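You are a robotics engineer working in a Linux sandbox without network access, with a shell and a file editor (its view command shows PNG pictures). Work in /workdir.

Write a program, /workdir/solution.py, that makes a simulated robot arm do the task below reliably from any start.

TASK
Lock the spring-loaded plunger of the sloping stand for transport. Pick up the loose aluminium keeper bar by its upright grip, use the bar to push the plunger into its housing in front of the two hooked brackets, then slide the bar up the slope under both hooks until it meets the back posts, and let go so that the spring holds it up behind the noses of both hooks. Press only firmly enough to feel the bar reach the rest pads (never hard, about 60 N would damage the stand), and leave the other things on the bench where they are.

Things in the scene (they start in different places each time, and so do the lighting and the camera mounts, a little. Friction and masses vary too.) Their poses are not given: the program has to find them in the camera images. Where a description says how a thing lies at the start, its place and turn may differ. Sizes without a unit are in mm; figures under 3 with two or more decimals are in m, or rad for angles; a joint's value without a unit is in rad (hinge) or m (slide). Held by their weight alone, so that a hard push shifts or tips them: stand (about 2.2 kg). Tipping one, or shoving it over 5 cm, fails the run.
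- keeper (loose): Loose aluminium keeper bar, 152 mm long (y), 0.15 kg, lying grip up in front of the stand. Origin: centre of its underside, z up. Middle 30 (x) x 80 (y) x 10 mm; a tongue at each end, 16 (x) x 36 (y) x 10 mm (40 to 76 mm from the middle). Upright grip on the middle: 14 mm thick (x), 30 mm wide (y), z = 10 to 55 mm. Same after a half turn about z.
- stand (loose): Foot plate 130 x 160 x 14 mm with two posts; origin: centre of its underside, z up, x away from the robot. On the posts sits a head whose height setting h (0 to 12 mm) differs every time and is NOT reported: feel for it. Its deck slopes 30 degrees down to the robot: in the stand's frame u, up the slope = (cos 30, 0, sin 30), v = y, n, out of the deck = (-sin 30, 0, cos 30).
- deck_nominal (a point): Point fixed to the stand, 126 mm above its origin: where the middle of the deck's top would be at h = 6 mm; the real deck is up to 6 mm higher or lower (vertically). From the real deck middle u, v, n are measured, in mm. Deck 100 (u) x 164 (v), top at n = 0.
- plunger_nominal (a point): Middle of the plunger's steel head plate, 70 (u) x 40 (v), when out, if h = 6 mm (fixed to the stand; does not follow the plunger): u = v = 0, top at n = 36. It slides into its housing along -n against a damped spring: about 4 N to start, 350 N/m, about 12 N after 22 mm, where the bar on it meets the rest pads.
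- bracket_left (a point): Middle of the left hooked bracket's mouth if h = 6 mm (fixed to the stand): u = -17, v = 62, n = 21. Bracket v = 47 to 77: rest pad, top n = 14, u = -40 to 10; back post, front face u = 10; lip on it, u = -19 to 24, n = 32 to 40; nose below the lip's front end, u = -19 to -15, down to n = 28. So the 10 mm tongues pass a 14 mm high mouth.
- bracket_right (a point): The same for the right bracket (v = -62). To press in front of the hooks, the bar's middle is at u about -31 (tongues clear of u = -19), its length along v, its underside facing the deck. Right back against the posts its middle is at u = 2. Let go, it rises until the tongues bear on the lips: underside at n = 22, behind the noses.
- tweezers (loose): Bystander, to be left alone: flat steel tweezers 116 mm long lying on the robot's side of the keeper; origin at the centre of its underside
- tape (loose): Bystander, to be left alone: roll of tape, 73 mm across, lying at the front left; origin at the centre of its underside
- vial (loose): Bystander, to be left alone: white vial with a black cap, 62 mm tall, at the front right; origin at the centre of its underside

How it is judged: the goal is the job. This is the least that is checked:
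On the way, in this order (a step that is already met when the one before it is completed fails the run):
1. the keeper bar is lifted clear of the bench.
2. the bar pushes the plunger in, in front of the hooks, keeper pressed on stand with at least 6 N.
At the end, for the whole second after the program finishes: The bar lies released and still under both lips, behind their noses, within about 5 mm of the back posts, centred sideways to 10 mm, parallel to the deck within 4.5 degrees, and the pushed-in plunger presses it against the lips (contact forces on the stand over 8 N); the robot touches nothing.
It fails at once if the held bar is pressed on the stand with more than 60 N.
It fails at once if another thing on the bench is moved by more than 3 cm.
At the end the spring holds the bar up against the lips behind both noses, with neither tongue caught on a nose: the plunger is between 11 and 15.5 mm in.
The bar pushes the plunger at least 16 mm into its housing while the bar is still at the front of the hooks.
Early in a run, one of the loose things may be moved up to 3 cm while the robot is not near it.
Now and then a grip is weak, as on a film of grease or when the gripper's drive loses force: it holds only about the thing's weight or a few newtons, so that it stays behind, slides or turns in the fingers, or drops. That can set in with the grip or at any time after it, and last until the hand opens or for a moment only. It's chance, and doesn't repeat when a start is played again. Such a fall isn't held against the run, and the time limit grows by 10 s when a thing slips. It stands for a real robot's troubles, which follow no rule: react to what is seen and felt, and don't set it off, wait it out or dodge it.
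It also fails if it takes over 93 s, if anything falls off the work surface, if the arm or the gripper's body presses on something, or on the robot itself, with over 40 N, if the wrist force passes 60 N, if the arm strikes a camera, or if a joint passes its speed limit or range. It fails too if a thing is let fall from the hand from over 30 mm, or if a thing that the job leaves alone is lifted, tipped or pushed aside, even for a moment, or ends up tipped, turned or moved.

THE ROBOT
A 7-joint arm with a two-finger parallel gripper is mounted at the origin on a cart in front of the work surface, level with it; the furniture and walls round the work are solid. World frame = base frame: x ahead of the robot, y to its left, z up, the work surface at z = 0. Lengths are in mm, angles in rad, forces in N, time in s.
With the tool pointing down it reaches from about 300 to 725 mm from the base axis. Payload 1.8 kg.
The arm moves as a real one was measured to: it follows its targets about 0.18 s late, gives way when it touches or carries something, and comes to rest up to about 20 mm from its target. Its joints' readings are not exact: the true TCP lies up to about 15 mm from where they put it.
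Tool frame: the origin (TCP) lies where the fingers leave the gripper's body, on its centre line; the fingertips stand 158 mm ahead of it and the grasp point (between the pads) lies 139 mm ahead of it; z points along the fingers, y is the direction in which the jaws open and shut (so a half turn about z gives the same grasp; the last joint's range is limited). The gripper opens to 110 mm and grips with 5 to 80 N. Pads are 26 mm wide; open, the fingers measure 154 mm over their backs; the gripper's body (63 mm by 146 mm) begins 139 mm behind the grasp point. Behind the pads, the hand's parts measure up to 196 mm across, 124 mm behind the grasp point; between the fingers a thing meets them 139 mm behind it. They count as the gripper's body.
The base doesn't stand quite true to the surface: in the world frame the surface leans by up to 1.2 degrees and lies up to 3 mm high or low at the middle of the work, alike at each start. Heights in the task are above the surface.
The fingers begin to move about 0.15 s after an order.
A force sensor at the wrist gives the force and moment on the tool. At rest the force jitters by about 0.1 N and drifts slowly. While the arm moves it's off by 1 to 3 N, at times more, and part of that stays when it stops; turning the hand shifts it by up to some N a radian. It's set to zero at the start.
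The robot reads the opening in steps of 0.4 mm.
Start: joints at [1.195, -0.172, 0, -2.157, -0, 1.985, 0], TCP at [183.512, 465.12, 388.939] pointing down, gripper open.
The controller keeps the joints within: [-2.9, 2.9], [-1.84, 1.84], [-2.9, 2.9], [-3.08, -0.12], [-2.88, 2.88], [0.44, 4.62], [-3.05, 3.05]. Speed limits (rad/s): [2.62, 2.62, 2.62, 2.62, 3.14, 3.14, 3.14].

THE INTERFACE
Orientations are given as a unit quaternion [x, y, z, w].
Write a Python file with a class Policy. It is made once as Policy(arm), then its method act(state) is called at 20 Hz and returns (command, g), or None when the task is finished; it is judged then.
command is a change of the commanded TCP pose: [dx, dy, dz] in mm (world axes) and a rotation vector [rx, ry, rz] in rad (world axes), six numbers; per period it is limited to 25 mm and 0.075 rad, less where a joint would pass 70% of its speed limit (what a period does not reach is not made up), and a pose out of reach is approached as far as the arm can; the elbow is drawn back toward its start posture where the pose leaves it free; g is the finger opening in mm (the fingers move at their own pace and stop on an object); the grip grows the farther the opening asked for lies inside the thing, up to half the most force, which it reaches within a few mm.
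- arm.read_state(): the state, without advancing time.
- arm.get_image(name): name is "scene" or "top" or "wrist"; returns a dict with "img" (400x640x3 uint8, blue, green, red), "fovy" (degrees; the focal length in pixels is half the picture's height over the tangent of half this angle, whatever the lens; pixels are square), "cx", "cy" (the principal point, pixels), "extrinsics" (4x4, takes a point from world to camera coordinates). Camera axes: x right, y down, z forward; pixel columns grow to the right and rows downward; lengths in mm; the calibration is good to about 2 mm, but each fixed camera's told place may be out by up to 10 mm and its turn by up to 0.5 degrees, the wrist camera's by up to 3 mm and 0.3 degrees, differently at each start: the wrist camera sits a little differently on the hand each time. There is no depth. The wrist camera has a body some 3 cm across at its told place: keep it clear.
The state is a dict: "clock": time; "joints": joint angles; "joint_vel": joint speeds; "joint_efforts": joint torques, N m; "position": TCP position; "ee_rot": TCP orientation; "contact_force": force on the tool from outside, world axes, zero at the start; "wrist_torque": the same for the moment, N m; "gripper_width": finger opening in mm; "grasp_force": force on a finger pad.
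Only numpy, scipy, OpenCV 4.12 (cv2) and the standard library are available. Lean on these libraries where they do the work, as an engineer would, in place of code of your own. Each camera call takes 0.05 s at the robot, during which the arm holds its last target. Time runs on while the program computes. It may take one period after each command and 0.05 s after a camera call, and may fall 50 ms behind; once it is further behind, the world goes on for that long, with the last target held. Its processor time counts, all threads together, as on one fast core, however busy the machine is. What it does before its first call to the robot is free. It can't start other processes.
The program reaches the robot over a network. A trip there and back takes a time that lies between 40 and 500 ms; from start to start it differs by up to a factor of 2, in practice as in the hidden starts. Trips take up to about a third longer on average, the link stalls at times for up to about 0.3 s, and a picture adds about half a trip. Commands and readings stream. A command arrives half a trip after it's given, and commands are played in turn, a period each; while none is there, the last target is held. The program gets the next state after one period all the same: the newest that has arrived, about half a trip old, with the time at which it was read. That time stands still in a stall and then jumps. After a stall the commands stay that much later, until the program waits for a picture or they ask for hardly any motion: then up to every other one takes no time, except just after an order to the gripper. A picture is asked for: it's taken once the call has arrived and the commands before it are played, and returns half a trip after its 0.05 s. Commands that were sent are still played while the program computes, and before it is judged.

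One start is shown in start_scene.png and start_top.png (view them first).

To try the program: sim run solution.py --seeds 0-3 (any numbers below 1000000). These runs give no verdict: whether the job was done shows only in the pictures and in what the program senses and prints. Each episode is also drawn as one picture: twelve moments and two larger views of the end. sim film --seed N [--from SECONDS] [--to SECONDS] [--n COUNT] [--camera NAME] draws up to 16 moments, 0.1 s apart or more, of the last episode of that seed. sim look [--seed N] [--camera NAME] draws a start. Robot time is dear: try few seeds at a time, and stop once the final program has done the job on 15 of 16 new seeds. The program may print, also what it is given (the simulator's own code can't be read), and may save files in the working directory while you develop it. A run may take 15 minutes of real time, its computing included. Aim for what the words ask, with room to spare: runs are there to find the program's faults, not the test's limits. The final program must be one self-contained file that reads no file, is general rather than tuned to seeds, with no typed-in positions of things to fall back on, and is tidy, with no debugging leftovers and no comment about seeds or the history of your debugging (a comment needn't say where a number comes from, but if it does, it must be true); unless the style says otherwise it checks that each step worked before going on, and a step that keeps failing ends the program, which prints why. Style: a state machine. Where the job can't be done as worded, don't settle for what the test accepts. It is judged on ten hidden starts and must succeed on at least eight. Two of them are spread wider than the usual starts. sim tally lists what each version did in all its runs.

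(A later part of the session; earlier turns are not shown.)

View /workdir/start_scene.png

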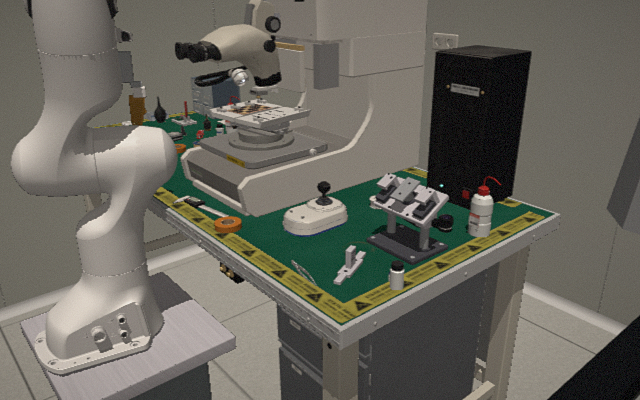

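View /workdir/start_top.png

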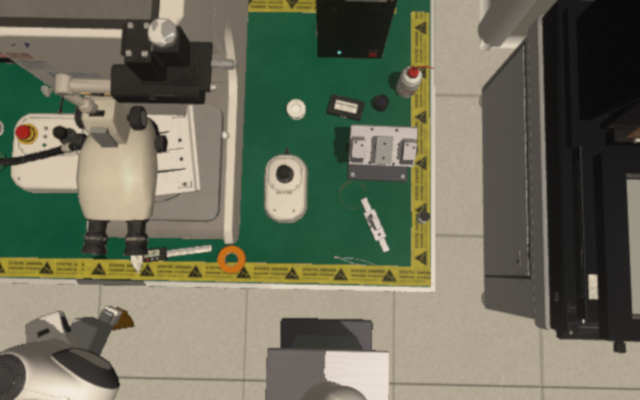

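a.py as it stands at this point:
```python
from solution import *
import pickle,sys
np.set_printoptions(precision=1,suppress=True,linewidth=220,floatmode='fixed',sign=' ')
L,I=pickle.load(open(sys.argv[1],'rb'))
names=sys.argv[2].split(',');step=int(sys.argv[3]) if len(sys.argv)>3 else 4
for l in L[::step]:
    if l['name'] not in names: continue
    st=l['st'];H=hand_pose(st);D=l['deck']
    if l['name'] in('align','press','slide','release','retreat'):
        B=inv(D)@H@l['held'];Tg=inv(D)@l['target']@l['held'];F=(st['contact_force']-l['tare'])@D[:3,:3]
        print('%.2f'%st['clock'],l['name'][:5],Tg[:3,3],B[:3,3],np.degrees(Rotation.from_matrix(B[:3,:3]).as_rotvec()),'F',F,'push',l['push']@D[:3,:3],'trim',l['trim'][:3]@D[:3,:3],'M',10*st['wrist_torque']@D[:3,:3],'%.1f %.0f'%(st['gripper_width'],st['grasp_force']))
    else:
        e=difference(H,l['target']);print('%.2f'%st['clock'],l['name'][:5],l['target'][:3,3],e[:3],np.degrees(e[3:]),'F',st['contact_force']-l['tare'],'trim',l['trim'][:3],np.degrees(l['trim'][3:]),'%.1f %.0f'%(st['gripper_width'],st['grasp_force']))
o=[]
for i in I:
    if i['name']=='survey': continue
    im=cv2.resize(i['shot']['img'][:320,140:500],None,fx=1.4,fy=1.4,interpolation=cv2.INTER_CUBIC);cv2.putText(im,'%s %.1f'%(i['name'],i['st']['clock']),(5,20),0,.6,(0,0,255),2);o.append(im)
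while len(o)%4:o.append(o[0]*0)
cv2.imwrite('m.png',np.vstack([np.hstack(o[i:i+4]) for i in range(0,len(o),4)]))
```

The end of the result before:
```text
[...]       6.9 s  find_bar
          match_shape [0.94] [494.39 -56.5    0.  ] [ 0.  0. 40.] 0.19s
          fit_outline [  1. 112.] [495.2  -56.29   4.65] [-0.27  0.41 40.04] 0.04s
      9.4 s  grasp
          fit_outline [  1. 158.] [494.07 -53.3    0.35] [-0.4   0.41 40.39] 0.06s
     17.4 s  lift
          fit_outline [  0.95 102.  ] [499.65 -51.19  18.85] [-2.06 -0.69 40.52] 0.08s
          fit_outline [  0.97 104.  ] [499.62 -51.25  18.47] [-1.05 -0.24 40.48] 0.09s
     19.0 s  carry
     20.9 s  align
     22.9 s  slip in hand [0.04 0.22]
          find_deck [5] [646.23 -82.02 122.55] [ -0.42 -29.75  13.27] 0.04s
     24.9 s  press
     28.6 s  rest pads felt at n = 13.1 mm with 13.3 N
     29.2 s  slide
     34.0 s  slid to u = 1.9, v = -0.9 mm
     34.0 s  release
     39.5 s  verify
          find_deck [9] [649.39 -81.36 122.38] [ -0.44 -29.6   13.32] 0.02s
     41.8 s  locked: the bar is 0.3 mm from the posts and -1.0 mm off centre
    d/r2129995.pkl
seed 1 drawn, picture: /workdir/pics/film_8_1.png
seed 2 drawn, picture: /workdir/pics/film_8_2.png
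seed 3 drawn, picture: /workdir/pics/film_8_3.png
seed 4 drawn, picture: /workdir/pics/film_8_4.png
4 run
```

```bash
cd /workdir; python3 a.py d/r2138243.pkl press 4 | head -32; cp m.png m3.png; echo; python3 a.py d/r2134337.pkl press,slide,release 4
```

View /workdir/m.png

```text
24.69 press [-33.0   0.0  44.0] [-35.0  -0.1  44.9] [-0.3  0.3  0.6] F [ 0.2  0.1 -0.0] push [ 0.0  0.0  0.0] trim [ 4.5  0.9  2.9] M [ 0.3 13.1 -0.0] 11.7 40
24.90 press [-33.0   0.0  42.0] [-34.8  -1.2  45.1] [-0.2  0.3  0.3] F [ 0.0 -0.1 -0.1] push [ 0.0  0.0  0.0] trim [ 4.7  1.0  2.9] M [-0.4 13.2  0.1] 11.7 40
25.10 press [-33.0  -0.0  40.0] [-34.2  -1.3  45.2] [-0.1  0.1  0.2] F [-0.0  0.3  0.0] push [ 0.0  0.0  0.0] trim [ 4.9  1.2  2.9] M [-0.4 13.4  0.1] 11.7 40
25.29 press [-33.0  -0.0  38.0] [-33.7  -1.0  44.1] [-0.0  0.0  0.2] F [ 0.2  0.3 -0.1] push [ 0.0  0.0  0.0] trim [ 5.0  1.3  2.9] M [-0.3 13.3  0.1] 11.7 40
25.49 press [-33.0   0.0  36.0] [-33.5  -0.9  42.7] [-0.0 -0.1  0.1] F [-0.6 -0.1  2.8] push [ 0.0  0.0  0.0] trim [ 5.1  1.4  2.9] M [-0.6 15.7  0.0] 11.7 40
25.70 press [-33.0   0.0  34.0] [-32.8  -1.1  42.7] [ 0.0 -0.2  0.1] F [-0.7 -0.3  3.2] push [ 0.0  0.0 -4.7] trim [ 5.1  1.6  2.9] M [-1.1 15.8 -0.1] 11.7 40
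25.90 press [-33.0  -0.0  32.0] [-32.7  -1.0  41.6] [ 0.0 -0.3  0.1] F [-0.6 -0.3  3.9] push [ 0.0  0.0 -5.4] trim [ 5.1  1.7  2.9] M [-1.1 16.2  0.0] 11.7 40
26.11 press [-33.0  -0.0  30.0] [-32.8  -0.8  39.1] [ 0.0 -0.2  0.1] F [-0.6  0.3  5.3] push [ 0.0  0.0 -6.1] trim [ 5.1  1.9  2.9] M [-2.0 14.3 -0.0] 11.7 40
26.29 press [-33.0  -0.0  28.0] [-32.9  -0.7  35.5] [-0.0 -0.2  0.1] F [-0.3 -0.2  6.1] push [ 0.0  0.0 -6.8] trim [ 5.1  2.0  2.9] M [-2.2 14.8  0.1] 11.7 40
26.49 press [-33.0   0.0  26.0] [-32.9  -0.6  32.7] [-0.0 -0.1  0.1] F [-0.4 -0.2  6.9] push [ 0.0  0.0 -7.5] trim [ 5.1  2.0  2.9] M [-2.6 14.8  0.1] 11.7 40
26.70 press [-33.0   0.0  24.0] [-32.9  -0.6  30.7] [ 0.0 -0.1 -0.0] F [-0.3 -0.1  7.6] push [ 0.0 -0.0 -8.2] trim [ 5.1  2.1  2.9] M [-2.0 14.8  0.3] 11.7 40
26.89 press [-33.0  -0.0  22.0] [-32.9  -0.5  28.8] [ 0.1 -0.0 -0.0] F [-0.2 -0.4  8.1] push [ 0.0  0.0 -8.9] trim [ 5.0  2.2  2.9] M [-2.5 14.9  0.0] 11.7 40
27.10 press [-33.0  -0.0  20.0] [-33.0  -0.4  26.7] [ 0.1 -0.0 -0.0] F [-0.4 -0.3  8.6] push [ 0.0 -0.0 -9.6] trim [ 5.0  2.3  2.9] M [-2.3 15.0  0.1] 11.7 40
27.29 press [-33.0   0.0  18.0] [-33.0  -0.3  24.8] [ 0.0 -0.0 -0.0] F [-0.7 -0.2  9.5] push [  0.0   0.0 -10.3] trim [ 5.0  2.3  2.9] M [-2.4 15.2  0.2] 11.7 40
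27.50 press [-33.0   0.0  16.0] [-33.1  -0.3  22.7] [ 0.0  0.0  0.0] F [-0.9 -0.2 10.0] push [  0.0   0.0 -11.0] trim [ 5.0  2.4  2.9] M [-2.2 15.3  0.1] 11.7 40
27.68 press [-33.0  -0.0  14.0] [-33.1  -0.1  20.9] [ 0.0  0.0  0.0] F [-0.7 -0.3 11.4] push [  0.0   0.0 -11.7] trim [ 5.1  2.4  2.9] M [-1.8 16.1  0.0] 11.7 40
27.90 press [-33.0  -0.0  14.0] [-33.0   0.4  19.9] [ 0.0  0.0  0.1] F [-1.6 -0.3 14.8] push [  0.0   0.0 -12.2] trim [ 5.1  2.3  2.9] M [-2.7 19.3  0.3] 11.7 40
28.11 press [-33.0  -0.0  14.0] [-33.0   0.5  19.9] [ 0.1  0.0  0.0] F [-2.2 -0.3 17.5] push [  0.0   0.0 -12.7] trim [ 5.1  2.3  2.9] M [-2.5 21.8  0.3] 11.7 40
28.30 press [-33.0  -0.0  14.0] [-32.9   0.5  19.9] [-0.0  0.0  0.1] F [-3.0 -1.0 17.4] push [  0.0   0.0 -13.2] trim [ 5.1  2.2  2.9] M [-4.6 24.3 -0.1] 11.7 40
28.51 press [-33.0  -0.0  14.0] [-32.9   0.4  19.8] [-0.1  0.1  0.1] F [-1.9 -1.0 16.4] push [  0.0   0.0 -13.7] trim [ 5.1  2.1  2.9] M [-5.2 20.7  0.1] 11.7 40
28.69 press [-33.0  -0.0  14.0] [-32.9   0.4  19.8] [-0.2  0.1  0.1] F [-2.0  0.2 16.8] push [  0.0   0.0 -14.2] trim [ 5.0  2.1  2.9] M [-0.8 20.8  0.2] 11.7 40
28.90 press [-33.0  -0.0  14.0] [-33.0   0.4  19.8] [-0.1  0.1  0.1] F [-2.1  0.1 17.7] push [  0.0   0.0 -14.7] trim [ 5.0  2.0  2.9] M [-1.4 21.7  0.3] 11.7 40
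29.10 press [-33.0  -0.0  14.0] [-33.0   0.4  19.8] [-0.1  0.1  0.0] F [-2.1  0.0 18.1] push [  0.0   0.0 -15.2] trim [ 5.0  2.0  2.9] M [-1.7 21.9  0.6] 11.7 40
29.29 press [-33.0  -0.0  14.0] [-33.0   0.4  19.8] [-0.1  0.1  0.0] F [-2.2  0.0 18.4] push [  0.0   0.0 -15.7] trim [ 5.0  1.9  2.9] M [-1.6 21.5  0.8] 11.7 40
29.49 press [-33.0  -0.0  14.0] [-33.0   0.4  19.7] [-0.1  0.1 -0.0] F [-2.1  0.1 18.9] push [  0.0  -0.0 -16.2] trim [ 5.0  1.8  2.9] M [-1.8 21.5  0.7] 11.7 40
29.68 press [-33.0  -0.0  14.0] [-33.0   0.4  19.7] [-0.0  0.1 -0.0] F [-1.9  0.1 19.3] push [  0.0   0.0 -16.7] trim [ 5.0  1.8  2.9] M [-1.7 21.6  0.7] 11.7 40
29.88 press [-33.0  -0.0  14.0] [-33.1   0.4  19.7] [-0.0  0.1 -0.0] F [-1.9  0.2 19.8] push [  0.0   0.0 -17.2] trim [ 5.0  1.7  2.9] M [-1.6 21.5  0.8] 11.7 40
37.60 press [-33.0   0.0  43.5] [-35.1  -0.4  45.2] [-0.1  0.2 -0.1] F [-0.0 -0.1  0.0] push [ 0.0  0.0  0.0] trim [ 4.9  2.3  3.0] M [-0.3 13.3 -0.0] 11.7 40
37.80 press [-33.0  -0.0  41.5] [-34.6  -0.3  45.1] [-0.1  0.2 -0.1] F [-0.2 -0.1  0.1] push [ 0.0  0.0  0.0] trim [ 5.1  2.3  3.0] M [-0.5 13.2  0.1] 11.7 40
38.00 press [-33.0   0.0  39.5] [-34.1  -0.2  44.9] [-0.1  0.1 -0.1] F [-0.4 -0.0  0.0] push [ 0.0  0.0  0.0] trim [ 5.3  2.3  3.0] M [-0.4 13.4  0.3] 11.7 40
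38.19 press [-33.0  -0.0  37.5] [-33.9  -0.1  43.5] [-0.0  0.1 -0.1] F [-0.3 -0.4 -0.1] push [ 0.0  0.0  0.0] trim [ 5.4  2.4  3.0] M [-0.3 13.4  0.0] 11.7 40
38.40 press [-33.0  -0.0  35.5] [-33.4   0.0  42.0] [-0.0 -0.0 -0.1] F [-1.0 -0.1  2.7] push [-0.0 -0.0 -1.2] trim [ 5.5  2.3  3.0] M [-0.6 15.7  0.0] 11.7 40

26.70 press [-33.0   0.0  43.5] [-34.9  -0.9  44.3] [-0.3  0.4 -0.4] F [-0.2 -0.1 -0.1] push [ 0.0  0.0  0.0] trim [ 4.6  1.5  2.4] M [  0.2  12.5   0.1] 12.1 40
26.90 press [-33.0   0.0  41.5] [-34.3  -0.8  44.5] [-0.3  0.3 -0.3] F [-0.0 -0.2  0.3] push [ 0.0  0.0  0.0] trim [ 4.8  1.6  2.4] M [-0.0 12.8 -0.0] 12.1 40
27.09 press [-33.0   0.0  39.5] [-33.9  -0.6  44.4] [-0.2  0.2 -0.3] F [-0.1 -0.0  0.1] push [ 0.0  0.0  0.0] trim [ 5.0  1.7  2.4] M [  0.0  12.9   0.1] 12.1 40
27.28 press [-33.0   0.0  37.5] [-33.8  -0.2  43.3] [-0.2  0.1 -0.2] F [ 0.0  0.2 -0.1] push [ 0.0  0.0  0.0] trim [ 5.1  1.7  2.4] M [  0.0  12.9   0.1] 12.1 40
27.48 press [-33.0   0.0  35.5] [-33.8   0.0  41.1] [-0.1  0.1 -0.2] F [ 0.1 -0.2  0.0] push [ 0.0 -0.0 -1.2] trim [ 5.2  1.7  2.4] M [  0.0  13.0   0.1] 12.1 40
27.69 press [-33.0   0.0  33.5] [-33.7   0.1  38.9] [-0.1  0.1 -0.1] F [ 0.3  0.3  0.1] push [ 0.0 -0.0 -4.9] trim [ 5.3  1.7  2.4] M [-0.2 12.8  0.1] 12.1 40
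27.89 press [-33.0   0.0  31.5] [-33.7   0.0  36.9] [-0.1  0.0 -0.1] F [ 0.4  0.1  0.6] push [ 0.0 -0.0 -5.6] trim [ 5.4  1.7  2.4] M [-0.1 12.7  0.2] 12.1 40
28.08 press [-33.0   0.0  29.5] [-33.8   0.1  35.1] [-0.0  0.0 -0.1] F [ 0.0  0.4  4.3] push [ 0.0 -0.0 -6.3] trim [ 5.5  1.7  2.4] M [-0.3 13.5  0.1] 12.1 40
28.29 press [-33.0   0.0  27.5] [-33.9   0.1  32.3] [-0.0  0.1 -0.1] F [-0.1  0.1  5.3] push [ 0.0 -0.0 -7.0] trim [ 5.6  1.7  2.4] M [  0.2  13.7   0.1] 12.1 40
28.49 press [-33.0   0.0  25.5] [-33.9   0.2  30.0] [-0.0  0.1 -0.1] F [-0.1  0.6  5.7] push [-0.0 -0.0 -7.7] trim [ 5.7  1.6  2.4] M [ 0.5 13.9 -0.1] 12.1 40
28.69 press [-33.0   0.0  23.5] [-33.9   0.2  28.0] [-0.0  0.1 -0.0] F [ 0.2  0.3  6.3] push [ 0.0 -0.0 -8.4] trim [ 5.8  1.6  2.4] M [  0.9  14.0   0.0] 12.1 40
28.89 press [-33.0   0.0  21.5] [-33.9   0.2  26.3] [ 0.0  0.1 -0.0] F [-0.0  0.8  7.0] push [ 0.0 -0.0 -9.1] trim [ 6.0  1.6  2.4] M [  1.2  13.8   0.1] 12.1 40
29.09 press [-33.0   0.0  19.5] [-34.0   0.2  24.4] [ 0.0  0.1 -0.0] F [-0.4  0.2  7.7] push [ 0.0 -0.0 -9.8] trim [ 6.1  1.6  2.4] M [ 0.7 14.5 -0.1] 12.1 40
29.28 press [-33.0  -0.0  17.5] [-34.0   0.3  22.3] [ 0.0  0.1 -0.0] F [-0.8  0.2  8.6] push [  0.0  -0.0 -10.5] trim [ 6.2  1.5  2.4] M [-0.0 14.9  0.1] 12.1 40
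29.49 press [-33.0   0.0  15.5] [-34.0   0.3  20.1] [-0.0  0.1 -0.0] F [-0.4 -0.1  9.4] push [  0.0  -0.0 -11.2] trim [ 6.4  1.5  2.4] M [-0.5 15.5 -0.1] 12.1 40
29.68 press [-33.0   0.0  14.0] [-34.0   0.4  18.1] [-0.0  0.1 -0.0] F [-0.9 -0.1 10.2] push [  0.0  -0.0 -11.8] trim [ 6.5  1.4  2.4] M [-1.2 16.0 -0.0] 12.1 40
29.89 press [-33.0   0.0  14.0] [-34.0   0.4  15.9] [-0.1  0.1  0.0] F [-1.4 -0.7 10.9] push [  0.0  -0.0 -12.3] trim [ 6.6  1.4  2.4] M [-2.1 16.5 -0.2] 12.1 40
30.09 press [-33.0   0.0  14.0] [-33.7   0.4  14.0] [-0.1  0.0  0.0] F [-0.7 -0.6 10.9] push [  0.0  -0.0 -12.8] trim [ 6.8  1.3  2.4] M [-1.4 15.4  0.0] 12.1 40
30.28 press [-33.0   0.0  14.0] [-32.7   0.4  13.4] [-0.1 -0.0  0.0] F [-0.6  0.5 11.6] push [  0.0  -0.0 -13.3] trim [ 6.8  1.2  2.4] M [  1.2  15.6   0.2] 12.1 40
30.49 press [-33.0   0.0  14.0] [-32.4   0.4  13.2] [-0.1 -0.0  0.0] F [-0.6  0.5 12.1] push [  0.0  -0.0 -13.8] trim [ 6.7  1.2  2.4] M [  1.2  15.7   0.1] 12.1 40
30.69 press [-33.0   0.0  14.0] [-32.3   0.3  13.2] [-0.1 -0.0  0.0] F [-0.6  0.6 11.8] push [  0.0  -0.0 -14.3] trim [ 6.6  1.1  2.4] M [  1.4  15.3   0.4] 12.1 40
30.89 press [-33.0   0.0  14.0] [-32.3   0.3  13.2] [-0.1 -0.0  0.0] F [-0.6  0.5 11.8] push [  0.0  -0.0 -14.8] trim [ 6.5  1.1  2.4] M [  1.1  15.3   0.2] 12.1 40
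31.09 press [-33.0   0.0  14.0] [-32.3   0.4  13.1] [-0.0 -0.0  0.0] F [-0.5  0.4 12.0] push [  0.0  -0.0 -15.3] trim [ 6.4  1.0  2.4] M [  1.3  15.1   0.4] 12.1 40
31.29 press [-33.0   0.0  14.0] [-32.3   0.4  13.1] [-0.0 -0.0  0.0] F [-0.4  0.4 12.5] push [  0.0  -0.0 -15.8] trim [ 6.3  1.0  2.4] M [  1.2  15.1   0.3] 12.1 40
31.49 press [-33.0   0.0  14.0] [-32.4   0.4  13.1] [-0.0 -0.0  0.0] F [-0.4  0.5 12.9] push [  0.0  -0.0 -16.3] trim [ 6.2  0.9  2.4] M [  1.2  14.8   0.5] 12.1 40
31.68 press [-33.0   0.0  14.0] [-32.4   0.4  13.1] [-0.0 -0.0  0.0] F [-0.2  0.5 13.4] push [  0.0  -0.0 -16.8] trim [ 6.1  0.9  2.4] M [  1.2  14.6   0.3] 12.1 40
32.42 slide [-32.7   0.0  13.1] [-33.6   0.0  14.0] [-0.0 -0.0 -0.0] F [-0.1  0.6 14.6] push [  0.4  -0.0 -17.1] trim [ 6.1  0.8  2.4] M [  1.1  13.9   0.5] 12.1 40
32.62 slide [-30.9   0.0  13.1] [-33.6   0.0  14.0] [-0.0 -0.0 -0.0] F [-0.1  0.5 14.5] push [  1.2   0.0 -17.1] trim [ 6.0  0.7  2.4] M [  1.1  14.0   0.4] 12.1 40
32.82 slide [-29.1   0.0  13.1] [-33.6   0.1  13.9] [-0.0 -0.0 -0.0] F [-0.5  0.1 16.1] push [  2.0  -0.0 -17.0] trim [ 5.9  0.7  2.4] M [-0.4 14.2  0.2] 12.1 40
33.02 slide [-27.3   0.0  13.1] [-29.8  -0.2  11.8] [-0.0 -0.1  0.0] F [  0.3   0.4  14.1] push [  2.5  -0.0 -16.9] trim [ 5.7  0.7  2.4] M [  1.0  13.1   0.3] 12.1 40
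33.22 slide [-25.5   0.0  13.1] [-25.7  -0.5   9.5] [ 0.0 -0.3  0.0] F [ 0.0 -0.0 12.7] push [  2.5  -0.0 -16.9] trim [ 5.2  0.7  2.4] M [  0.4  13.7   0.1] 12.1 40
33.42 slide [-23.7   0.0  13.1] [-23.3  -0.6   8.2] [-0.0 -0.3  0.2] F [-0.5 -0.1 11.9] push [  2.5   0.0 -17.1] trim [ 4.5  0.8  2.4] M [-0.7 15.3 -0.1] 12.1 40
33.62 slide [-21.9   0.0  13.1] [-21.8  -0.6   7.4] [-0.0 -0.3  0.4] F [-0.6  0.0 12.0] push [  2.5   0.0 -17.3] trim [ 3.8  0.9  2.4] M [-0.3 15.9 -0.1] 12.1 40
33.81 slide [-20.1   0.0  13.1] [-20.8  -0.6   6.8] [-0.1 -0.3  0.4] F [-0.5 -0.0 11.9] push [  2.5  -0.0 -17.5] trim [ 3.2  1.0  2.4] M [-0.4 15.7  0.0] 12.1 40
34.02 slide [-18.3   0.0  13.1] [-19.8  -0.6   6.2] [-0.1 -0.3  0.4] F [-0.7 -0.2 11.7] push [  2.5   0.0 -17.8] trim [ 2.7  1.0  2.4] M [-0.1 15.9 -0.1] 12.1 40
34.22 slide [-16.5   0.0  13.1] [-18.8  -0.6   5.6] [-0.2 -0.3  0.4] F [-0.7  0.1 11.3] push [  2.5  -0.0 -18.1] trim [ 2.3  1.1  2.4] M [  0.0  16.1   0.0] 12.1 40
34.42 slide [-14.7   0.0  13.1] [-17.7  -0.5   5.0] [-0.2 -0.3  0.3] F [-0.9  0.3 11.5] push [  2.5   0.0 -18.4] trim [ 2.0  1.2  2.4] M [-0.0 16.4 -0.2] 12.1 40
34.62 slide [-12.9   0.0  13.1] [-16.6  -0.5   4.3] [-0.2 -0.3  0.3] F [-0.9  0.1 11.3] push [  2.5   0.0 -18.7] trim [ 1.8  1.2  2.4] M [ 0.0 16.4 -0.1] 12.1 40
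34.80 slide [-11.1   0.0  13.1] [-15.7  -0.4   3.8] [-0.2 -0.2  0.2] F [-0.7 -0.1 11.3] push [  2.5  -0.0 -19.1] trim [ 1.8  1.3  2.4] M [-0.2 16.3 -0.1] 12.1 40
35.02 slide [-9.3  0.0 13.1] [-15.4  -0.4   3.6] [-0.1 -0.0  0.2] F [-1.8 -0.1 12.1] push [  2.5  -0.0 -19.3] trim [ 1.8  1.3  2.4] M [-0.3 18.5  0.5] 12.1 40
35.22 slide [-7.5  0.0 13.1] [-15.3  -0.4   3.6] [-0.1  0.1  0.2] F [-1.9 -0.2 12.5] push [  2.5  -0.0 -19.5] trim [ 2.2  1.4  2.4] M [-0.4 19.5  0.3] 12.1 40
35.42 slide [-5.7  0.0 13.1] [-14.0  -0.4   3.6] [-0.1  0.1  0.1] F [-2.2 -0.0 13.0] push [  2.5  -0.0 -19.7] trim [ 2.6  1.4  2.4] M [-0.6 19.5  0.3] 12.1 40
35.61 slide [-3.9  0.0 13.1] [-12.1  -0.3   3.6] [-0.0  0.1  0.1] F [-2.0 -0.1 13.1] push [  2.5   0.0 -19.8] trim [ 3.1  1.5  2.4] M [-0.4 19.6  0.1] 12.1 40
35.82 slide [-2.1  0.0 13.1] [-9.9 -0.2  3.6] [-0.0  0.1  0.1] F [-1.5  0.0 13.4] push [  2.5  -0.0 -19.9] trim [ 3.5  1.5  2.4] M [-0.5 19.9  0.2] 12.1 40
36.02 slide [-0.3  0.0 13.1] [-7.7 -0.2  3.6] [-0.0  0.1  0.0] F [-1.7  0.2 13.6] push [  2.5   0.0 -20.0] trim [ 3.9  1.6  2.4] M [-0.8 20.0  0.1] 12.1 40
36.22 slide [  1.5   0.0  13.1] [-5.5 -0.1  3.5] [-0.0  0.1  0.0] F [-2.0  0.2 13.5] push [  2.5  -0.0 -20.1] trim [ 4.2  1.6  2.4] M [-0.5 20.1  0.2] 12.1 40
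36.42 slide [  3.3   0.0  13.1] [-3.3 -0.1  3.5] [ 0.0  0.1  0.0] F [-2.5 -0.1 13.8] push [  2.5  -0.0 -20.1] trim [ 4.4  1.6  2.4] M [-0.5 20.5  0.1] 12.1 40
36.61 slide [  3.3   0.0  13.1] [-1.3 -0.1  3.5] [ 0.0  0.1  0.0] F [-2.1 -0.2 13.9] push [  2.5  -0.0 -20.1] trim [ 4.6  1.6  2.4] M [-0.5 20.5  0.4] 12.1 40
36.82 slide [  3.3   0.0  13.1] [ 0.8 -0.0  3.5] [ 0.0  0.1  0.0] F [-1.8  0.1 13.9] push [  2.5   0.0 -20.1] trim [ 4.8  1.6  2.4] M [-0.5 20.6  0.2] 12.1 40
50.56 press [-33.0  -0.0  43.5] [-34.3   1.7  45.5] [ 0.1  0.2 -0.1] F [-0.0 -0.0  0.0] push [ 0.0  0.0  0.0] trim [ 4.7  1.5  2.8] M [-0.3 12.7  0.1] 12.1 40
50.77 press [-33.0   0.0  41.5] [-34.0   1.6  45.4] [ 0.1  0.1 -0.0] F [ 0.0  0.1 -0.1] push [ 0.0  0.0  0.0] trim [ 4.9  1.3  2.8] M [-0.3 12.8  0.2] 12.1 40
50.96 press [-33.0   0.0  39.5] [-33.6   1.4  45.2] [ 0.1  0.1 -0.0] F [-0.0 -0.1 -0.0] push [ 0.0  0.0  0.0] trim [ 5.0  1.0  2.8] M [-0.4 12.8  0.1] 12.1 40
51.17 press [-33.0  -0.0  37.5] [-33.6   0.8  43.6] [ 0.0  0.0 -0.0] F [-0.1  0.2 -0.2] push [ 0.0  0.0  0.0] trim [ 5.0  0.9  2.8] M [-0.2 12.9  0.1] 12.1 40
51.38 press [-33.0  -0.0  35.5] [-33.6   0.7  41.4] [ 0.0  0.0 -0.0] F [ 0.1 -0.0 -0.2] push [ 0.0 -0.0 -1.2] trim [ 5.1  0.8  2.8] M [-0.3 12.9  0.1] 12.1 40
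51.58 press [-33.0  -0.0  33.5] [-33.4   0.9  39.2] [ 0.0 -0.0 -0.0] F [ 0.2 -0.1 -0.1] push [ 0.0 -0.0 -4.9] trim [ 5.2  0.7  2.8] M [-0.0 13.0  0.2] 12.1 40
51.77 press [-33.0   0.0  31.5] [-33.2   1.1  37.3] [ 0.0 -0.0  0.0] F [-0.1 -0.1  0.1] push [-0.0 -0.0 -5.6] trim [ 5.2  0.6  2.8] M [-0.4 12.6  0.2] 12.1 40
51.98 press [-33.0  -0.0  29.5] [-33.3   1.3  35.3] [ 0.0 -0.0  0.0] F [-0.1  0.2  4.7] push [-0.0 -0.0 -6.3] trim [ 5.3  0.4  2.8] M [-0.2 13.4  0.3] 12.1 40
52.17 press [-33.0  -0.0  27.5] [-33.3   1.3  32.6] [ 0.0  0.0  0.0] F [ 0.3  0.5  5.0] push [-0.0 -0.0 -7.0] trim [ 5.3  0.2  2.8] M [  0.6  13.5   0.2] 12.1 40
52.38 press [-33.0  -0.0  25.5] [-33.4   1.3  30.3] [ 0.0  0.0  0.0] F [-0.3  0.3  5.5] push [-0.0 -0.0 -7.7] trim [ 5.3  0.0  2.8] M [  1.0  13.5   0.1] 12.1 40
52.58 press [-33.0  -0.0  23.5] [-33.4   1.3  28.3] [ 0.0  0.1  0.0] F [-0.5  0.5  6.5] push [-0.0 -0.0 -8.4] trim [ 5.4 -0.1  2.8] M [  1.3  13.4   0.1] 12.1 40
52.77 press [-33.0   0.0  21.5] [-33.4   1.3  26.3] [ 0.0  0.1  0.0] F [-0.8  0.5  7.4] push [-0.0 -0.0 -9.1] trim [ 5.5 -0.3  2.8] M [  2.0  13.6   0.0] 12.1 40
52.98 press [-33.0  -0.0  19.5] [-33.5   1.4  24.3] [ 0.1  0.1  0.0] F [-0.3  0.5  7.9] push [-0.0 -0.0 -9.8] trim [ 5.5 -0.5  2.8] M [  2.6  13.7   0.2] 12.1 40
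53.17 press [-33.0  -0.0  17.5] [-33.5   1.4  22.2] [ 0.1  0.1  0.0] F [-0.5  0.7  8.6] push [ -0.0  -0.0 -10.5] trim [ 5.6 -0.7  2.8] M [  2.7  14.0   0.2] 12.1 40
53.38 press [-33.0  -0.0  15.5] [-33.5   1.4  20.2] [ 0.1  0.1  0.0] F [-0.5  0.8  9.3] push [ -0.0  -0.0 -11.2] trim [ 5.7 -0.9  2.8] M [  3.0  14.0   0.2] 12.1 40
53.58 press [-33.0   0.0  14.0] [-33.6   1.4  18.2] [ 0.1  0.1  0.0] F [-0.8  1.2  9.6] push [ -0.0  -0.0 -11.8] trim [ 5.7 -1.1  2.8] M [  3.6  14.1   0.2] 12.1 40
53.77 press [-33.0   0.0  14.0] [-33.6   1.5  16.2] [ 0.1  0.1  0.0] F [-0.3  1.4 10.4] push [ -0.0   0.0 -12.3] trim [ 5.8 -1.3  2.8] M [  3.7  14.4   0.1] 12.1 40
53.97 press [-33.0   0.0  14.0] [-33.6   1.5  14.3] [ 0.1  0.1  0.0] F [-1.1  1.3 15.4] push [ -0.0  -0.0 -12.8] trim [ 5.9 -1.5  2.8] M [  4.6  17.6   0.6] 12.1 40
54.67 slide [-32.0  -0.0  14.3] [-32.9   1.1  14.3] [ 0.1  0.1 -0.1] F [-0.8  1.5 13.6] push [  0.4  -0.0 -13.1] trim [ 6.0 -1.7  2.8] M [  5.1  16.4   0.5] 12.1 40
54.87 slide [-30.2  -0.0  14.3] [-32.9   1.1  14.3] [ 0.1  0.1 -0.1] F [-0.8  1.4 13.4] push [  1.2  -0.0 -13.3] trim [ 6.0 -1.9  2.8] M [  5.2  16.1   0.5] 12.1 40
55.04 slide [-28.4  -0.0  14.3] [-32.9   1.2  14.3] [ 0.1  0.1 -0.1] F [-0.9  1.3 13.1] push [  2.0  -0.0 -13.5] trim [ 6.1 -2.1  2.8] M [  4.3  16.3   0.5] 12.1 40
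55.26 slide [-26.6  -0.0  14.3] [-31.7   0.7  14.4] [ 0.1  0.0 -0.1] F [-2.2  0.5 13.6] push [  2.5  -0.0 -13.6] trim [ 6.1 -2.2  2.8] M [  2.1  20.3   0.3] 12.1 40
55.46 slide [-24.8  -0.0  14.3] [-28.3  -0.5  14.4] [-0.0 -0.2  0.1] F [-1.9  0.4 12.6] push [  2.5  -0.0 -13.8] trim [ 6.0 -2.2  2.8] M [  1.7  20.4   0.2] 12.1 40
55.67 slide [-23.0  -0.0  14.3] [-24.1  -1.7  14.3] [-0.1 -0.4  0.3] F [-2.2  0.5 12.9] push [  2.5  -0.0 -14.1] trim [ 5.6 -2.0  2.8] M [ 1.7 21.5 -0.1] 12.1 40
55.87 slide [-21.2  -0.0  14.3] [-21.6  -2.4  14.3] [-0.2 -0.5  0.4] F [-1.9  0.3 14.0] push [  2.5  -0.0 -14.3] trim [ 5.0 -1.8  2.8] M [  1.7  21.8   0.2] 12.1 40
56.08 slide [-19.4  -0.0  14.3] [-19.9  -2.8  14.3] [-0.3 -0.6  0.4] F [-2.5 -0.0 14.0] push [  2.5  -0.0 -14.4] trim [ 4.4 -1.4  2.8] M [  1.6  22.6   0.1] 12.1 40
56.27 slide [-17.6  -0.0  14.3] [-18.7  -3.0  14.3] [-0.3 -0.6  0.4] F [-2.4  0.2 14.1] push [  2.5  -0.0 -14.5] trim [ 3.9 -1.0  2.8] M [  1.3  22.6   0.3] 12.1 40
56.46 slide [-15.8  -0.0  14.3] [-17.6  -3.1  14.3] [-0.3 -0.5  0.3] F [-2.6  0.3 14.0] push [  2.5  -0.0 -14.6] trim [ 3.4 -0.6  2.8] M [  0.8  22.3   0.2] 12.1 40
56.66 slide [-14.0  -0.0  14.3] [-16.2  -3.1  14.3] [-0.3 -0.5  0.2] F [-2.4  0.0 14.2] push [  2.5  -0.0 -14.7] trim [ 3.0 -0.2  2.8] M [  0.5  21.9   0.1] 12.1 40
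56.87 slide [-12.2  -0.0  14.3] [-14.7  -3.1  14.2] [-0.3 -0.4  0.2] F [-2.2 -0.3 13.9] push [  2.5  -0.0 -14.8] trim [ 2.7  0.3  2.8] M [-0.2 21.7  0.1] 12.1 40
57.06 slide [-10.4  -0.0  14.3] [-13.3  -3.1  14.2] [-0.3 -0.4  0.1] F [-2.3 -0.6 14.4] push [  2.5  -0.0 -14.9] trim [ 2.4  0.7  2.8] M [-0.4 21.8  0.2] 12.1 40
57.27 slide [-8.6 -0.0 14.3] [-11.7  -2.9  14.2] [-0.3 -0.4  0.1] F [-2.5 -0.8 14.4] push [  2.5  -0.0 -15.0] trim [ 2.1  1.1  2.8] M [-0.8 21.4  0.3] 12.1 40
57.46 slide [-6.8 -0.0 14.3] [-10.2  -2.8  14.2] [-0.2 -0.3  0.1] F [-2.2 -0.4 14.5] push [  2.5  -0.0 -15.1] trim [ 1.9  1.5  2.8] M [-0.9 21.3  0.1] 12.1 40
57.64 slide [-5.0 -0.0 14.3] [-8.7 -2.6 14.2] [-0.2 -0.3  0.0] F [-2.5 -0.5 14.9] push [  2.5  -0.0 -15.1] trim [ 1.7  1.8  2.8] M [-1.1 21.4  0.1] 12.1 40
57.87 slide [-3.2 -0.0 14.3] [-6.9 -2.4 14.2] [-0.2 -0.2  0.0] F [-2.3 -0.5 15.1] push [  2.5  -0.0 -15.1] trim [ 1.5  2.2  2.8] M [-1.4 21.2  0.1] 12.1 40
58.06 slide [-1.4 -0.0 14.3] [-5.3 -2.1 14.2] [-0.2 -0.2  0.0] F [-2.7 -0.5 14.8] push [  2.5  -0.0 -15.1] trim [ 1.4  2.5  2.8] M [-1.6 21.1  0.2] 12.1 40
58.27 slide [ 0.4 -0.0 14.3] [-3.6 -1.8 14.1] [-0.1 -0.2  0.0] F [-2.7 -0.9 14.7] push [  2.5  -0.0 -15.1] trim [ 1.2  2.7  2.8] M [-1.6 21.1  0.2] 12.1 40
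58.48 slide [ 2.2 -0.0 14.3] [-1.8 -1.5 14.1] [-0.1 -0.2  0.0] F [-2.4 -0.9 14.7] push [  2.5  -0.0 -15.2] trim [ 1.1  3.0  2.8] M [-1.6 21.1  0.2] 12.1 40
58.67 slide [ 3.1 -0.0 14.3] [-0.2 -1.3 14.1] [-0.1 -0.1 -0.0] F [-2.2 -0.2 14.8] push [  2.5  -0.0 -15.2] trim [ 1.0  3.2  2.8] M [-1.8 20.9  0.3] 12.1 40
58.87 slide [ 3.1 -0.0 14.3] [ 1.5 -1.0 14.1] [-0.1 -0.1 -0.0] F [-2.6 -0.4 14.9] push [  2.5  -0.0 -15.2] trim [ 0.9  3.3  2.8] M [-1.7 21.0  0.3] 12.1 40
59.55 relea [  2.9   0.1  15.0] [ 1.9 -0.7 14.3] [-0.0 -0.1 -0.0] F [-3.0 -0.9 13.3] push [  2.3   0.0 -14.2] trim [ 0.9  3.4  2.8] M [-2.9 22.8  0.5] 12.1 40
59.73 relea [  2.8   0.0  15.7] [ 1.9 -0.7 14.3] [-0.0 -0.1 -0.0] F [-2.9 -0.9 13.4] push [  2.1   0.0 -12.8] trim [ 1.1  3.6  2.8] M [-2.8 22.8  0.8] 12.1 40
59.94 relea [ 2.7 -0.0 16.4] [ 1.8 -0.7 14.2] [ 0.0 -0.0 -0.0] F [-2.1 -0.6 14.6] push [  1.9   0.0 -11.4] trim [ 1.2  3.7  2.8] M [-2.0 20.0  0.5] 12.1 40
60.15 relea [ 2.6 -0.1 17.2] [ 1.8 -0.7 14.2] [ 0.0 -0.0 -0.0] F [-2.2 -0.7 14.5] push [  1.6   0.0 -10.0] trim [ 1.4  3.8  2.8] M [-2.3 20.0  0.5] 12.1 40
60.35 relea [ 2.5 -0.2 17.9] [ 1.8 -0.7 14.3] [-0.0 -0.0 -0.0] F [-2.1 -0.8 13.2] push [ 1.4  0.0 -8.6] trim [ 1.5  3.9  2.8] M [-2.6 19.9  0.4] 12.1 40
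60.54 relea [ 2.4 -0.3 18.6] [ 1.9 -0.7 14.3] [-0.0 -0.0 -0.0] F [-1.8 -0.9 11.4] push [ 1.2  0.0 -7.3] trim [ 1.7  4.0  2.8] M [-2.6 18.6  0.5] 12.1 40
60.74 relea [ 2.3 -0.4 19.3] [ 1.9 -0.8 14.5] [ 0.0 -0.0 -0.0] F [-1.7 -0.8 10.1] push [ 1.0  0.0 -5.9] trim [ 1.8  4.1  2.8] M [-2.8 18.0  0.5] 12.1 40
60.94 relea [ 2.2 -0.5 20.0] [ 1.9 -0.8 15.6] [ 0.0  0.0 -0.0] F [-1.9 -0.8  9.7] push [ 0.7  0.0 -4.5] trim [ 1.9  4.2  2.8] M [-2.8 19.0  0.6] 12.1 40
61.14 relea [ 2.1 -0.5 20.7] [ 1.9 -0.8 17.2] [ 0.1  0.1 -0.1] F [-2.2 -1.1  8.8] push [ 0.5  0.0 -3.1] trim [ 1.9  4.3  2.8] M [-2.7 19.7  0.9] 12.1 40
61.34 relea [ 2.0 -0.6 21.4] [ 1.9 -0.8 18.6] [ 0.2  0.2 -0.1] F [-2.1 -0.9  8.2] push [ 0.3  0.0 -1.7] trim [ 2.0  4.3  2.8] M [-3.0 20.5  0.5] 12.1 40
61.55 relea [ 2.0 -0.7 22.1] [ 1.9 -0.8 20.1] [ 0.1  0.1 -0.0] F [-2.3 -1.1  7.9] push [ 0.1  0.0 -0.3] trim [ 2.0  4.4  2.8] M [-3.6 20.6  0.2] 12.1 40
61.75 relea [ 1.9 -0.7 22.3] [ 2.0 -0.8 21.8] [ 0.1  0.0  0.1] F [-2.4 -1.1  7.2] push [ 0.0  0.0  0.0] trim [ 2.0  4.4  2.8] M [-3.7 20.6  0.2] 12.1 40
61.92 relea [ 1.9 -0.7 22.3] [ 1.9 -0.8 22.6] [ 0.1  0.0  0.1] F [ 0.0 -1.3  2.2] push [ 0.0  0.0  0.0] trim [ 2.1  4.5  2.8] M [-4.9 12.0  0.1] 12.1 40
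62.14 relea [ 1.9 -0.7 22.3] [ 1.9 -0.8 22.6] [ 0.1  0.0  0.1] F [ 0.0 -1.3  2.2] push [ 0.0  0.0  0.0] trim [ 2.1  4.5  2.8] M [-5.0 12.0  0.3] 12.1 40
62.34 relea [ 1.9 -0.7 22.3] [ 1.9 -0.8 22.6] [ 0.1  0.0  0.1] F [ 0.1 -1.2  2.1] push [ 0.0  0.0  0.0] trim [ 2.1  4.5  2.8] M [-5.2 11.9  0.3] 12.1 40
62.54 relea [ 1.9 -0.7 22.3] [ 1.9 -0.8 22.6] [ 0.1  0.0  0.1] F [ 0.1 -1.3  2.0] push [ 0.0  0.0  0.0] trim [ 2.1  4.5  2.7] M [-5.3 12.0  0.3] 12.1 40
62.75 relea [ 1.9 -0.7 22.3] [ 1.9 -0.8 22.6] [ 0.1  0.0  0.1] F [ 0.5  0.1  0.8] push [ 0.0  0.0  0.0] trim [ 2.1  4.5  2.7] M [-0.1 10.6  0.0] 21.2 0
62.93 relea [ 1.9 -0.7 22.3] [ 2.0 -0.6 22.6] [ 0.1  0.0  0.1] F [ 0.5  0.1  0.7] push [ 0.0  0.0  0.0] trim [ 2.1  4.5  2.7] M [-0.2 10.8  0.2] 58.6 0
63.12 relea [ 1.9 -0.7 22.5] [ 2.0 -0.6 22.6] [ 0.1  0.0  0.1] F [ 0.7  0.0  1.1] push [ 0.0  0.0  0.0] trim [ 2.1  4.5  2.6] M [-0.3 10.7  0.0] 60.1 0
63.35 relea [ 1.9 -0.7 25.9] [ 2.0 -0.6 22.6] [ 0.1  0.0  0.1] F [ 0.6  0.0  0.9] push [ 0.0  0.0  0.0] trim [ 2.1  4.5  2.6] M [-0.4 10.6  0.2] 60.1 0
63.55 relea [ 1.9 -0.8 33.0] [ 2.0 -0.6 22.6] [ 0.1  0.0  0.1] F [ 0.9  0.0  0.9] push [ 0.0  0.0  0.0] trim [ 2.1  4.5  2.6] M [-0.1 10.5  0.3] 60.1 0
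63.75 relea [ 1.9 -0.8 42.6] [ 2.0 -0.6 22.6] [ 0.1  0.0 -0.1] F [ 0.7 -0.2  0.8] push [ 0.0  0.0  0.0] trim [ 2.1  4.5  2.6] M [-0.2 10.7 -0.1] 60.1 0
63.95 relea [ 1.9 -0.8 53.4] [ 3.4 -0.5 24.6] [ 0.0 -0.1 -0.1] F [ 0.6  0.0  0.7] push [ 0.0  0.0  0.0] trim [ 2.1  4.5  2.6] M [-0.2 10.8  0.2] 60.1 0
64.15 relea [ 1.9 -0.8 64.4] [  5.9   0.3  31.6] [ 0.1 -0.1 -0.1] F [ 0.6 -0.2  0.7] push [ 0.0  0.0  0.0] trim [ 2.1  4.5  2.6] M [-0.2 10.8  0.2] 60.1 0
64.34 relea [ 1.9 -0.9 74.4] [ 7.9 -0.1 41.7] [ 0.2 -0.2 -0.1] F [ 0.6  0.5  0.6] push [ 0.0  0.0  0.0] trim [ 2.1  4.5  2.6] M [-0.3 10.5  0.0] 60.1 0
64.55 relea [ 1.9 -0.9 82.2] [ 8.2 -0.4 53.7] [ 0.2 -0.1 -0.1] F [ 0.1 -0.3  0.8] push [ 0.0  0.0  0.0] trim [ 2.1  4.5  2.6] M [-0.3 10.6  0.3] 60.1 0
64.74 relea [ 1.9 -0.9 86.7] [ 8.0 -0.5 64.4] [ 0.2 -0.1 -0.1] F [ 0.9  0.4  1.2] push [ 0.0  0.0  0.0] trim [ 2.1  4.5  2.6] M [-0.3 10.9  0.2] 60.1 0
Traceback (most recent call last):
  File "/workdir/a.py", line 11, in <module>
    print('%.2f'%st['clock'],l['name'][:5],Tg[:3,3],B[:3,3],np.degrees(Rotation.from_matrix(B[:3,:3]).as_rotvec()),'F',F,'push',l['push']@D[:3,:3],'trim',l['trim'][:3]@D[:3,:3],'M',10*st['wrist_torque']@D[:3,:3],'%.1f %.0f'%(st['gripper_width'],st['grasp_force']))
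    ~~~~~^^^^^^^^^^^^^^^^^^^^^^^^^^^^^^^^^^^^^^^^^^^^^^^^^^^^^^^^^^^^^^^^^^^^^^^^^^^^^^^^^^^^^^^^^^^^^^^^^^^^^^^^^^^^^^^^^^^^^^^^^^^^^^^^^^^^^^^^^^^^^^^^^^^^^^^^^^^^^^^^^^^^^^^^^^^^^^^^^^^^^^^^^^^^^^^^^^^^^^^^^^^^^^^^^^^^^^^^^^^^^^^^^^^^^^^^^^^^^^^^^^^^^^^^^^^^^^^
BrokenPipeError: [Errno 32] Broken pipe
```

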